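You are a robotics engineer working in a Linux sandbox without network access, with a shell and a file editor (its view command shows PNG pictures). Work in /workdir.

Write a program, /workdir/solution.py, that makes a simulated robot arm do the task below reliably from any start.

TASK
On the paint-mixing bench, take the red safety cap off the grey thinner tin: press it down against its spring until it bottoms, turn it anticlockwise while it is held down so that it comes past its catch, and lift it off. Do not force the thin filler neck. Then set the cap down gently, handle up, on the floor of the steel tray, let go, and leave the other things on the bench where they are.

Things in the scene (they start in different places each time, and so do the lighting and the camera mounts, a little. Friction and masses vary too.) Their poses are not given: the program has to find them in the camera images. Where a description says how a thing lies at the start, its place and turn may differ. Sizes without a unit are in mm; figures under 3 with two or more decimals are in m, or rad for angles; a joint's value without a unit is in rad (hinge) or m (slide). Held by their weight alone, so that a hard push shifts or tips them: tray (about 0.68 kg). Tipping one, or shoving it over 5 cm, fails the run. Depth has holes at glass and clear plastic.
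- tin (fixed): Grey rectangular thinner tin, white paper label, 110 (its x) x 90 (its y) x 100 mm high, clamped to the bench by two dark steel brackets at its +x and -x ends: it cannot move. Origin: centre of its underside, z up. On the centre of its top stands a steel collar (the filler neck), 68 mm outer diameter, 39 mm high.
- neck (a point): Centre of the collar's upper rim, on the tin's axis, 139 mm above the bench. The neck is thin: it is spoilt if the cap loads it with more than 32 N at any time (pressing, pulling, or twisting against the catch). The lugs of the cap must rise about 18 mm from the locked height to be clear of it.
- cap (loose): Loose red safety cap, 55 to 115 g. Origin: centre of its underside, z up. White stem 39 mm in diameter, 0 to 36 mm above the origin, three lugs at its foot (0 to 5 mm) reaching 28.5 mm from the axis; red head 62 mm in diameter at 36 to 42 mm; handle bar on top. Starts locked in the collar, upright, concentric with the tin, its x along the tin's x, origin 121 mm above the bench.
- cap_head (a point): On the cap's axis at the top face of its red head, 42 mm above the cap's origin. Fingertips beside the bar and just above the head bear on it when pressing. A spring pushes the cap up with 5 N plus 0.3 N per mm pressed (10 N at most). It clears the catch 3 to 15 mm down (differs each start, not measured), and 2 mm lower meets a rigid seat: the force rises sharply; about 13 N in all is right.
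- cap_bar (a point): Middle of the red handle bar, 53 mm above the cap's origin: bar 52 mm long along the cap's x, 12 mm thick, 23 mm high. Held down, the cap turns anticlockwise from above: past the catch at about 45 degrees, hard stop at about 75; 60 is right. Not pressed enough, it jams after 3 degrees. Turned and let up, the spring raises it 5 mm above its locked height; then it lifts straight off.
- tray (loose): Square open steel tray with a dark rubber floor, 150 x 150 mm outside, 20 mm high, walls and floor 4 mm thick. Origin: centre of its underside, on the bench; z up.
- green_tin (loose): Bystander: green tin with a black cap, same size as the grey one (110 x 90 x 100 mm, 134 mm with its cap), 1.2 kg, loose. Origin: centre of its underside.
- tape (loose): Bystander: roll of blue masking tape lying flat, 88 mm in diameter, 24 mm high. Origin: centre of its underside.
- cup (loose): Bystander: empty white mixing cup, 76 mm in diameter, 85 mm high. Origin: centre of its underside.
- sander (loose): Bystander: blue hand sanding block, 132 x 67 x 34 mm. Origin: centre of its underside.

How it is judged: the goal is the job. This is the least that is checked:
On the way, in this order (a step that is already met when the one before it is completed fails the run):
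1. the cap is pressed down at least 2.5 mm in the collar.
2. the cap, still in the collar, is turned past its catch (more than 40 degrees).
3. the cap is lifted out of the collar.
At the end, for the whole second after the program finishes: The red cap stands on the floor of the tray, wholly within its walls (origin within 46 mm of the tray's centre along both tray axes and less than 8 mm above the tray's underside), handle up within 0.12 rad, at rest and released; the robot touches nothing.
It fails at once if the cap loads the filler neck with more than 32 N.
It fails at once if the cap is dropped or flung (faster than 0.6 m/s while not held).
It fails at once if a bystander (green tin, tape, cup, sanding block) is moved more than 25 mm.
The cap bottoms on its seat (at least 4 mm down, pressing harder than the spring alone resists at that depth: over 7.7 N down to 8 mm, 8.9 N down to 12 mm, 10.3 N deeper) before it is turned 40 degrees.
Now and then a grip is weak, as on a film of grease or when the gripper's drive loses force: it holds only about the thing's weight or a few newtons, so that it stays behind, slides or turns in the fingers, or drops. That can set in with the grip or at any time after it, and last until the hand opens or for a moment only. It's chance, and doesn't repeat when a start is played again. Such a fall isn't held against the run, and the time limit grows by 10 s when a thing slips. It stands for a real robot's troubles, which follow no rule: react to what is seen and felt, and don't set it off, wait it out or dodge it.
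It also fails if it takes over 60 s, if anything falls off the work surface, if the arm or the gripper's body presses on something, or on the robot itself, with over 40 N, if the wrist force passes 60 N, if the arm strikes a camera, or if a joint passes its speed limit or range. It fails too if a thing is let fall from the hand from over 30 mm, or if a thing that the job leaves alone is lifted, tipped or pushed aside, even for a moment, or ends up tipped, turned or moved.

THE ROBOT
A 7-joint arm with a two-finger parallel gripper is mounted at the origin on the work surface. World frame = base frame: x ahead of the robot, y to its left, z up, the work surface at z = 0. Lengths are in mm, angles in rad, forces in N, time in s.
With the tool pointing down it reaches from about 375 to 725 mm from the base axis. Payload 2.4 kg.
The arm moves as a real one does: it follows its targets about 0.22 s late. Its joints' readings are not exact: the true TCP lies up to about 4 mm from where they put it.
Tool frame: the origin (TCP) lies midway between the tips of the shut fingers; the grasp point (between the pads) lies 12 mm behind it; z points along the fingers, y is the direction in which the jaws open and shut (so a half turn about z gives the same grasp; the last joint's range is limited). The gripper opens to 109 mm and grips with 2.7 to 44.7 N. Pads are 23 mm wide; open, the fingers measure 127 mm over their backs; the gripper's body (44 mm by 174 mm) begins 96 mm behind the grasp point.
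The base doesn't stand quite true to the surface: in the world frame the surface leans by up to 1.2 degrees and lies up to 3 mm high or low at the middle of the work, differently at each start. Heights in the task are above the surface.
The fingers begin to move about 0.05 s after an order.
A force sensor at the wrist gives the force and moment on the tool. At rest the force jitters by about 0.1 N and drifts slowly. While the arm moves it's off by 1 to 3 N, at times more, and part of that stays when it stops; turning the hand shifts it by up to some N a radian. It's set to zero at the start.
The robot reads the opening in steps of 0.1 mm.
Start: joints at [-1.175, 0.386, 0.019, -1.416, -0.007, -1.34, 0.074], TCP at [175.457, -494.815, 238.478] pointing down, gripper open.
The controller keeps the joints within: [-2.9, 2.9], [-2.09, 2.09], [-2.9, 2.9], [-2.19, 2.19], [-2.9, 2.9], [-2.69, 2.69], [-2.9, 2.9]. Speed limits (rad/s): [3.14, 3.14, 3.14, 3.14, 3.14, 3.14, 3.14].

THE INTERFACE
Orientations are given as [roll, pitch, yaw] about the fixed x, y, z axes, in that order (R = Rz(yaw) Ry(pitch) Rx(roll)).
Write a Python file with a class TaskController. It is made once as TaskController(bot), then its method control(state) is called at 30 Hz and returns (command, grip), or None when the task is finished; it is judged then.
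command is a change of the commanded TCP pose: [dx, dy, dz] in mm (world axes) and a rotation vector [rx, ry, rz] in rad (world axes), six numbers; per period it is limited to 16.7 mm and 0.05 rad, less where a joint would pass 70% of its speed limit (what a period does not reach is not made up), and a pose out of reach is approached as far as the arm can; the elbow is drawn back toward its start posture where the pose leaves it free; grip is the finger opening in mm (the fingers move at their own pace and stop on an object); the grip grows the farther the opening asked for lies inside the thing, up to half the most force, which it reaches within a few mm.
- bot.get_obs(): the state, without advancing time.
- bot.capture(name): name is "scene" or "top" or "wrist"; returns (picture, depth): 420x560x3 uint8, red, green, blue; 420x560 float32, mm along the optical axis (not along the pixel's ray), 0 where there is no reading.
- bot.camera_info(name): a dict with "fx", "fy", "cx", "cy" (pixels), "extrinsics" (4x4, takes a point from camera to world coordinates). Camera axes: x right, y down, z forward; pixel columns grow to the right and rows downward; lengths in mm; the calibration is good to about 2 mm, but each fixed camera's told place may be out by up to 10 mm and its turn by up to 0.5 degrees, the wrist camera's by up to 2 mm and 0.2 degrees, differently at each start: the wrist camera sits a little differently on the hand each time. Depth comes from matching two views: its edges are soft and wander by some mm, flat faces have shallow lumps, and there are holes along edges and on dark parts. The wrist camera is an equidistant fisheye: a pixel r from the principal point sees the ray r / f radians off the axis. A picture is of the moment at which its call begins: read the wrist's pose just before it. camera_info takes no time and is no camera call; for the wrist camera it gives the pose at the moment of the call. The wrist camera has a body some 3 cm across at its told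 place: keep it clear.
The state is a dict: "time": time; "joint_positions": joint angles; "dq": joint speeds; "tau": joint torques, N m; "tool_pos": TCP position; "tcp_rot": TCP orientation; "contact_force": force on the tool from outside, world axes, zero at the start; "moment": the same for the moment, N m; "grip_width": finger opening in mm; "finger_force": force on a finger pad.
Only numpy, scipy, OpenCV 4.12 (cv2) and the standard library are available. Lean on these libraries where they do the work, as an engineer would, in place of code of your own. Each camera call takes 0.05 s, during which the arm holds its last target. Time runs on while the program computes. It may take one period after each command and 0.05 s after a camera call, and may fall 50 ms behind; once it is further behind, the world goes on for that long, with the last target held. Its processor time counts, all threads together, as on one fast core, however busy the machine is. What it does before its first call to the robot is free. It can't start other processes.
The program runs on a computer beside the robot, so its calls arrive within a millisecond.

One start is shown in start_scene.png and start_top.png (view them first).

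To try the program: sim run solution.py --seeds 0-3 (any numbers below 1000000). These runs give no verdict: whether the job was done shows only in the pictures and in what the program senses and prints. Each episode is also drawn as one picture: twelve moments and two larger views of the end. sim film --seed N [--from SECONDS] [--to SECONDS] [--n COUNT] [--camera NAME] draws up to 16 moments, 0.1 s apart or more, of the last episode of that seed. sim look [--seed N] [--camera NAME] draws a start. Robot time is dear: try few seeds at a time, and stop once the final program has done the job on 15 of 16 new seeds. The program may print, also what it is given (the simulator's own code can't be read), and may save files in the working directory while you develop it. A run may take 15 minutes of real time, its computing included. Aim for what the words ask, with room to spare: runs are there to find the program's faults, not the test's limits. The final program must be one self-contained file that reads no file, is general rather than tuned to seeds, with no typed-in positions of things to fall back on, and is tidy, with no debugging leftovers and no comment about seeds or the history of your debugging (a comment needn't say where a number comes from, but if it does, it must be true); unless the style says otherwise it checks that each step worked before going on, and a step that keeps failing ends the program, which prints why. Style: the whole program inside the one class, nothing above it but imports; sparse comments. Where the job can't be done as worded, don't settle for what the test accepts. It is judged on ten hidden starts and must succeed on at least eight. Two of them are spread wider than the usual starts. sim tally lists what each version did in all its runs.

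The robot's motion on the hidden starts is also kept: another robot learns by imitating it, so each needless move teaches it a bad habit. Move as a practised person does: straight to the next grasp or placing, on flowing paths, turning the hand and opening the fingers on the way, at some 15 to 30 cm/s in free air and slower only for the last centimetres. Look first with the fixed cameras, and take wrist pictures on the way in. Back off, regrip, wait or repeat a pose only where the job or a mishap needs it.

View /workdir/start_scene.png

View /workdir/start_top.png

```bash
cd /workdir; ls -la; sim --help; sim run --help; sim look --help; sim film --help; nproc; python3 -V
```

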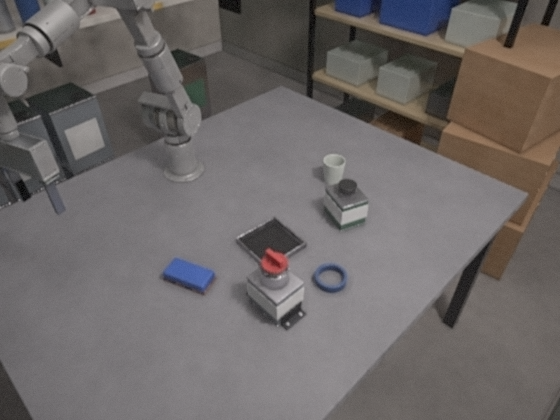

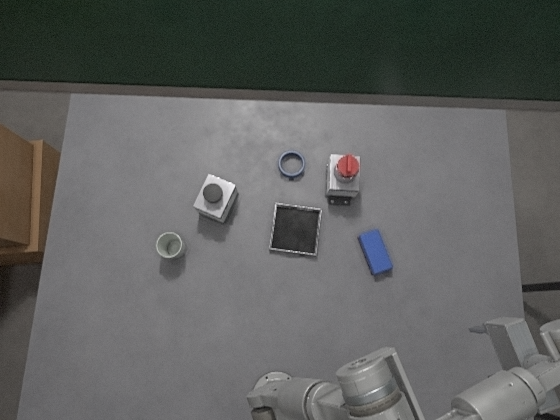

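```text
total 604
drwxr-xr-x  3 agent agent   4096 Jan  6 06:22 .
drwxr-xr-x 23 root  root    4096 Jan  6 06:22 ..
drwxr-xr-x  2 agent agent   4096 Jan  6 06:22 pics
-rw-r--r--  1 agent agent 305799 Jan  1  1970 start_scene.png
-rw-r--r--  1 agent agent 298481 Jan  1  1970 start_top.png
usage: sim [-h] {run,look,film,tally} ...

positional arguments:
  {run,look,film,tally}

options:
  -h, --help            show this help message and exit
usage: sim run [-h] [--seeds SEEDS] [--film] program

positional arguments:
  program

options:
  -h, --help     show this help message and exit
  --seeds SEEDS
  --film
usage: sim look [-h] [--seed SEED] [--camera CAMERA]

options:
  -h, --help       show this help message and exit
  --seed SEED
  --camera CAMERA
usage: sim film [-h] [--seed SEED] [--from START] [--to STOP] [--n N]
                [--camera CAMERA]

options:
  -h, --help       show this help message and exit
  --seed SEED
  --from START
  --to STOP
  --n N
  --camera CAMERA
4
Python 3.13.15
```

```bash
cd /workdir; mkdir -p data; cat > probe0.py <<'E'
import numpy as np, pickle, time, os
class TaskController:
    def __init__(self, bot):
        self.bot=bot
        d={}
        d['obs']=bot.get_obs()
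        for n in ('scene','top','wrist'):
            d[n]=(bot.camera_info(n),)+tuple(bot.capture(n))
        print(d['obs'])
        for n in ('scene','top','wrist'): print(n,d[n][0])
        k=len([f for f in os.listdir('/workdir/data') if f.startswith('s0_')])
        pickle.dump(d,open(f'/workdir/data/s0_{k}.pkl','wb'))
    def control(self,s):
        return None
E
time sim run probe0.py --seeds 0-5; ls data pics; python3 -c "import matplotlib; print(matplotlib.__version__)"
```

```text
seed 0: ran (1.45 s)
  peaks (forces smoothed over 0.04 s; joint_speed as a share of its limit): {'wrist_N': 0.13, 'joint_speed': 0.0}
  printed:
    {'time': 0.0, 'joint_positions': array([-1.17272241,  0.385727  ,  0.0218518 , -1.41926534, -0.00477516,
           -1.34180462,  0.07562646]), 'dq': array([-0.00109203, -0.00076374, -0.00108207, -0.00017258, -0.00095417,
            0.0010386 ,  0.00073285]), 'tau': array([-1.95985135e-01, -2.37666798e+01, -1.04353527e+00,  8.51896647e+00,
           -3.71232801e-01,  2.29316110e-02,  6.17416690e-03]), 'tool_pos': array([ 177.88722996, -491.95146077,  237.25522204]), 'tcp_rot': array([-3.13841335,  0.00537008, -1.22697675]), 'contact_force': array([0., 0., 0.]), 'moment': array([-0.00298378, -0.00193002, -0.00448808]), 'finger_force': 0.0, 'grip_width': 108.94}
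    scene {'fx': 433.2051038119358, 'fy': 433.2051038119358, 'cx': 283.61430817821446, 'cy': 210.9841811668187, 'extrinsics': array([[ 7.11522768e-01,  4.61560867e-01, -5.29808377e-01,
             1.18239005e+03],
           [ 7.02594194e-01, -4.56780042e-01,  5.45631187e-01,
            -6.74205594e+02],
           [ 9.83611087e-03, -7.60469302e-01, -6.49299385e-01,
             9.41856940e+02],
           [ 0.00000000e+00,  0.00000000e+00,  0.00000000e+00,
             1.00000000e+00]])}
    top {'fx': 403.2449966584187, 'fy': 403.2449966584187, 'cx': 279.3515319810548, 'cy': 213.95536480470483, 'extrinsics': array([[-2.70653035e-02, -9.74613949e-01,  2.22250129e-01,
             2.78004440e+02],
           [-9.99540436e-01,  2.94218878e-02,  7.29860990e-03,
            -1.39196841e+01],
           [-1.36523454e-02, -2.21950451e-01, -9.74962364e-01,
             1.24031135e+03],
           [ 0.00000000e+00,  0.00000000e+00,  0.00000000e+00,
             1.00000000e+00]])}
    wrist {'fx': 325.19226210127806, 'fy': 325.19226210127806, 'cx': 278.058143844767, 'cy': 215.6036345198849, 'extrinsics': array([[-9.41328584e-01, -3.24577399e-01, -9.24662548e-02,
             2.21804955e+02],
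           [-3.37476748e-01,  9.02709698e-01,  2.66879460e-01,
            -5.63456229e+02],
           [-3.15285590e-03,  2.82426475e-01, -9.59283767e-01,
             4.14303731e+02],
           [ 0.00000000e+00,  0.00000000e+00,  0.00000000e+00,
             1.00000000e+00]])}
seed 1: ran (1.45 s)
  peaks (forces smoothed over 0.04 s; joint_speed as a share of its limit): {'wrist_N': 0.05, 'joint_speed': 0.0}
  printed:
    {'time': 0.0, 'joint_positions': array([-1.17736342,  0.38574285,  0.02189554, -1.41638762, -0.00466145,
           -1.34167773,  0.07537785]), 'dq': array([-1.08267059e-03, -3.71595941e-04,  6.43448985e-04,  1.60559985e-03,
           -7.61260534e-04,  7.17959737e-06,  5.47495134e-04]), 'tau': array([ 3.19655663e-01, -2.39010221e+01, -9.23550869e-01,  1.04578135e+01,
           -3.89561673e-01, -1.13243926e-02,  1.46745758e-02]), 'tool_pos': array([ 176.15319681, -493.90170044,  238.23484853]), 'tcp_rot': array([-3.13806301e+00,  2.39820559e-03, -1.23137762e+00]), 'contact_force': array([0., 0., 0.]), 'moment': array([ 0.00442889, -0.01013309,  0.00299798]), 'finger_force': 0.0, 'grip_width': 108.94}
    scene {'fx': 433.2051038119358, 'fy': 433.2051038119358, 'cx': 283.61430817821446, 'cy': 210.9841811668187, 'extrinsics': array([[ 7.20706318e-01,  4.31119918e-01, -5.42879378e-01,
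             1.20146671e+03],
           [ 6.93230863e-01, -4.52325413e-01,  5.61099538e-01,
            -6.82938822e+02],
           [-3.65695216e-03, -7.80728722e-01, -6.24859416e-01,
             8.94240800e+02],
           [ 0.00000000e+00,  0.00000000e+00,  0.00000000e+00,
             1.00000000e+00]])}
    top {'fx': 403.2449966584187, 'fy': 403.2449966584187, 'cx': 279.3515319810548, 'cy': 213.95536480470483, 'extrinsics': array([[-3.86732330e-02, -9.75995623e-01,  2.14329012e-01,
             2.75958232e+02],
           [-9.99194325e-01,  4.00736793e-02,  2.19130713e-03,
             1.33489764e+01],
           [-1.07276582e-02, -2.14071587e-01, -9.76759066e-01,
             1.25972734e+03],
           [ 0.00000000e+00,  0.00000000e+00,  0.00000000e+00,
             1.00000000e+00]])}
    wrist {'fx': 325.19226210127806, 'fy': 325.19226210127806, 'cx': 278.058143844767, 'cy': 215.6036345198849, 'extrinsics': array([[-9.42810594e-01, -3.20945437e-01, -9.00122773e-02,
             2.19516187e+02],
           [-3.33310581e-01,  9.04899949e-01,  2.64688757e-01,
            -5.65129569e+02],
           [-3.49854346e-03,  2.79553408e-01, -9.60123769e-01,
             4.15558550e+02],
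           [ 0.00000000e+00,  0.00000000e+00,  0.00000000e+00,
             1.00000000e+00]])}
seed 2: ran (1.45 s)
  peaks (forces smoothed over 0.04 s; joint_speed as a share of its limit): {'wrist_N': 0.11, 'joint_speed': 0.0}
  printed:
    {'time': 0.0, 'joint_positions': array([-1.1726464 ,  0.38573986,  0.02181131, -1.4192613 , -0.00459152,
           -1.34177085,  0.07420068]), 'dq': array([ 2.41751546e-03,  2.39348820e-06,  1.79722852e-03, -6.82067176e-04,
            6.61270823e-03,  1.33311813e-03, -1.79099628e-03]), 'tau': array([-1.94520184e-01, -2.37344891e+01, -1.04989046e+00,  8.51857429e+00,
           -4.24175996e-01,  3.50803132e-02,  6.61644585e-03]), 'tool_pos': array([ 177.96548934, -491.92841045,  237.24499777]), 'tcp_rot': array([-3.13824066,  0.00535326, -1.22555433]), 'contact_force': array([0., 0., 0.]), 'moment': array([ 0.0011154 ,  0.00581911, -0.00316931]), 'finger_force': 0.0, 'grip_width': 108.94}
    scene {'fx': 433.2051038119358, 'fy': 433.2051038119358, 'cx': 283.61430817821446, 'cy': 210.9841811668187, 'extrinsics': array([[ 7.09397156e-01,  4.56417939e-01, -5.37064558e-01,
             1.19681944e+03],
           [ 7.04797831e-01, -4.63664642e-01,  5.36912578e-01,
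            -6.67134668e+02],
           [-3.96131409e-03, -7.59406192e-01, -6.50604752e-01,
             9.21245333e+02],
           [ 0.00000000e+00,  0.00000000e+00,  0.00000000e+00,
             1.00000000e+00]])}
    top {'fx': 403.2449966584187, 'fy': 403.2449966584187, 'cx': 279.3515319810548, 'cy': 213.95536480470483, 'extrinsics': array([[-9.70840548e-02, -9.68092955e-01,  2.31021030e-01,
             2.65609577e+02],
           [-9.95197211e-01,  9.73490476e-02, -1.02798148e-02,
             9.46383595e+00],
           [-1.25378610e-02, -2.30909491e-01, -9.72894449e-01,
             1.26402877e+03],
           [ 0.00000000e+00,  0.00000000e+00,  0.00000000e+00,
             1.00000000e+00]])}
    wrist {'fx': 325.19226210127806, 'fy': 325.19226210127806, 'cx': 278.058143844767, 'cy': 215.6036345198849, 'extrinsics': array([[-9.40863031e-01, -3.25873025e-01, -9.26473288e-02,
             2.21939805e+02],
           [-3.38770452e-01,  9.02235897e-01,  2.66842588e-01,
            -5.63372150e+02],
           [-3.36705544e-03,  2.82448503e-01, -9.59276553e-01,
             4.14304543e+02],
           [ 0.00000000e+00,  0.00000000e+00,  0.00000000e+00,
             1.00000000e+00]])}
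seed 3: ran (1.45 s)
  peaks (forces smoothed over 0.04 s; joint_speed as a share of its limit): {'wrist_N': 0.2, 'joint_speed': 0.0}
  printed:
    {'time': 0.0, 'joint_positions': array([-1.17245267,  0.38829467,  0.0218446 , -1.41637757, -0.00470157,
           -1.33785434,  0.0729865 ]), 'dq': array([-2.77748017e-03,  3.11516635e-04, -2.57839958e-03,  1.31588175e-04,
           -7.45600794e-03, -1.19011408e-03, -5.56537160e-05]), 'tau': array([-6.66755793e-01, -1.93855195e+01, -1.21047841e+00,  1.04158273e+01,
           -3.60931263e-01, -4.65908673e-03,  1.38081792e-02]), 'tool_pos': array([ 179.08111649, -494.25571195,  236.90142695]), 'tcp_rot': array([-3.13796766e+00,  1.11109071e-03, -1.22412752e+00]), 'contact_force': array([0., 0., 0.]), 'moment': array([-0.00294762, -0.00409772, -0.00626612]), 'finger_force': 0.0, 'grip_width': 108.94}
    scene {'fx': 433.2051038119358, 'fy': 433.2051038119358, 'cx': 283.61430817821446, 'cy': 210.9841811668187, 'extrinsics': array([[ 7.06907172e-01,  4.77222235e-01, -5.22054775e-01,
             1.18206977e+03],
           [ 7.07187609e-01, -4.63349900e-01,  5.34034227e-01,
            -6.74210679e+02],
           [ 1.29589799e-02, -7.46703294e-01, -6.65031019e-01,
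             9.37325991e+02],
           [ 0.00000000e+00,  0.00000000e+00,  0.00000000e+00,
             1.00000000e+00]])}
    top {'fx': 403.2449966584187, 'fy': 403.2449966584187, 'cx': 279.3515319810548, 'cy': 213.95536480470483, 'extrinsics': array([[ 2.32471480e-02, -9.76189081e-01,  2.15672085e-01,
             2.57576540e+02],
           [-9.99691125e-01, -2.08025699e-02,  1.35980787e-02,
             3.19911979e+00],
           [-8.78776233e-03, -2.15921586e-01, -9.76371161e-01,
             1.25806321e+03],
           [ 0.00000000e+00,  0.00000000e+00,  0.00000000e+00,
             1.00000000e+00]])}
    wrist {'fx': 325.19226210127806, 'fy': 325.19226210127806, 'cx': 278.058143844767, 'cy': 215.6036345198849, 'extrinsics': array([[-9.40371461e-01, -3.27610824e-01, -9.15022578e-02,
             2.22835070e+02],
           [-3.40131129e-01,  9.02882580e-01,  2.62895155e-01,
            -5.64972366e+02],
           [-3.51150404e-03,  2.78341867e-01, -9.60475650e-01,
             4.14314782e+02],
           [ 0.00000000e+00,  0.00000000e+00,  0.00000000e+00,
             1.00000000e+00]])}
seed 4: ran (1.45 s)
  peaks (forces smoothed over 0.04 s; joint_speed as a share of its limit): {'wrist_N': 0.04, 'joint_speed': 0.0}
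  printed:
    {'time': 0.0, 'joint_positions': array([-1.17733616,  0.3857432 ,  0.02188909, -1.41924211, -0.00464431,
           -1.33784794,  0.07533291]), 'dq': array([-1.05798027e-03, -8.17117142e-04, -7.27119077e-04,  1.19010822e-04,
           -1.30928425e-03, -2.82447343e-04,  2.91695902e-05]), 'tau': array([ 2.54098627e-01, -2.40142698e+01, -9.55781335e-01,  8.48100692e+00,
           -3.94442611e-01, -6.15356701e-02, -2.68839865e-03]), 'tool_pos': array([ 176.21615312, -493.97954102,  237.24487569]), 'tcp_rot': array([-3.13797226e+00,  1.42715756e-03, -1.23130586e+00]), 'contact_force': array([0., 0., 0.]), 'moment': array([ 0.01163881, -0.00835948,  0.01249875]), 'finger_force': 0.0, 'grip_width': 108.94}
    scene {'fx': 433.2051038119358, 'fy': 433.2051038119358, 'cx': 283.61430817821446, 'cy': 210.9841811668187, 'extrinsics': array([[ 7.00817527e-01,  4.41123513e-01, -5.60593294e-01,
             1.20870934e+03],
           [ 7.13004720e-01, -4.57288286e-01,  5.31518291e-01,
            -6.41673743e+02],
           [-2.18875304e-02, -7.72202998e-01, -6.34998792e-01,
             9.30661304e+02],
           [ 0.00000000e+00,  0.00000000e+00,  0.00000000e+00,
             1.00000000e+00]])}
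    top {'fx': 403.2449966584187, 'fy': 403.2449966584187, 'cx': 279.3515319810548, 'cy': 213.95536480470483, 'extrinsics': array([[ 7.96971357e-02, -9.72420598e-01,  2.19195225e-01,
             2.71813073e+02],
           [-9.96801305e-01, -7.90598514e-02,  1.16917737e-02,
             2.73418226e+00],
           [ 5.96022041e-03, -2.19425888e-01, -9.75610965e-01,
             1.26328955e+03],
           [ 0.00000000e+00,  0.00000000e+00,  0.00000000e+00,
             1.00000000e+00]])}
    wrist {'fx': 325.19226210127806, 'fy': 325.19226210127806, 'cx': 278.058143844767, 'cy': 215.6036345198849, 'extrinsics': array([[-9.42796429e-01, -3.21083886e-01, -8.96662181e-02,
             2.19494818e+02],
           [-3.33349948e-01,  9.05125357e-01,  2.63867201e-01,
            -5.65041119e+02],
           [-3.56433847e-03,  2.78663284e-01, -9.60382252e-01,
             4.14627632e+02],
           [ 0.00000000e+00,  0.00000000e+00,  0.00000000e+00,
             1.00000000e+00]])}
seed 5: ran (1.45 s)
  peaks (forces smoothed over 0.04 s; joint_speed as a share of its limit): {'wrist_N': 0.15, 'joint_speed': 0.0}
  printed:
    {'time': 0.0, 'joint_positions': array([-1.17259383,  0.38572536,  0.02183724, -1.41927816, -0.00468372,
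           -1.34178604,  0.07322083]), 'dq': array([ 0.00050716, -0.00137979,  0.00119083, -0.0004422 ,  0.00778549,
           -0.00150203, -0.00297502]), 'tau': array([-2.01489959e-01, -2.36259681e+01, -1.02976464e+00,  8.51975844e+00,
           -3.71197836e-01,  9.50336269e-02,  1.67240055e-02]), 'tool_pos': array([ 177.97119884, -491.91796676,  237.24902786]), 'tcp_rot': array([-3.13831669,  0.00536133, -1.22447673]), 'contact_force': array([0., 0., 0.]), 'moment': array([-0.00098361,  0.00263282,  0.00422044]), 'finger_force': 0.0, 'grip_width': 108.94}
    scene {'fx': 433.2051038119358, 'fy': 433.2051038119358, 'cx': 283.61430817821446, 'cy': 210.9841811668187, 'extrinsics': array([[ 7.09823865e-01,  4.64056516e-01, -5.29907192e-01,
             1.19063416e+03],
           [ 7.03950308e-01, -4.41109270e-01,  5.56665587e-01,
            -6.89245574e+02],
           [ 2.45773180e-02, -7.68162849e-01, -6.39782614e-01,
             9.18186153e+02],
           [ 0.00000000e+00,  0.00000000e+00,  0.00000000e+00,
             1.00000000e+00]])}
    top {'fx': 403.2449966584187, 'fy': 403.2449966584187, 'cx': 279.3515319810548, 'cy': 213.95536480470483, 'extrinsics': array([[-1.03489587e-01, -9.70137134e-01,  2.19371480e-01,
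             2.67612232e+02],
           [-9.94428563e-01,  1.05365144e-01, -3.16523308e-03,
             1.09919381e+00],
           [-2.00433975e-02, -2.18476834e-01, -9.75636272e-01,
             1.24538275e+03],
           [ 0.00000000e+00,  0.00000000e+00,  0.00000000e+00,
             1.00000000e+00]])}
    wrist {'fx': 325.19226210127806, 'fy': 325.19226210127806, 'cx': 278.058143844767, 'cy': 215.6036345198849, 'extrinsics': array([[-9.40508790e-01, -3.26792591e-01, -9.30043945e-02,
             2.22033777e+02],
           [-3.39753716e-01,  9.01920085e-01,  2.66660032e-01,
            -5.63331388e+02],
           [-3.25999153e-03,  2.82394693e-01, -9.59292766e-01,
             4.14313018e+02],
           [ 0.00000000e+00,  0.00000000e+00,  0.00000000e+00,
             1.00000000e+00]])}
6 run
data:
s0_0.pkl
s0_1.pkl
s0_2.pkl
s0_3.pkl
s0_4.pkl
s0_5.pkl

pics:

real	0m34.544s
user	0m0.098s
sys	0m0.044s
Traceback (most recent call last):
  File "<string>", line 1, in <module>
    import matplotlib; print(matplotlib.__version__)
    ^^^^^^^^^^^^^^^^^
ModuleNotFoundError: No module named 'matplotlib'
```

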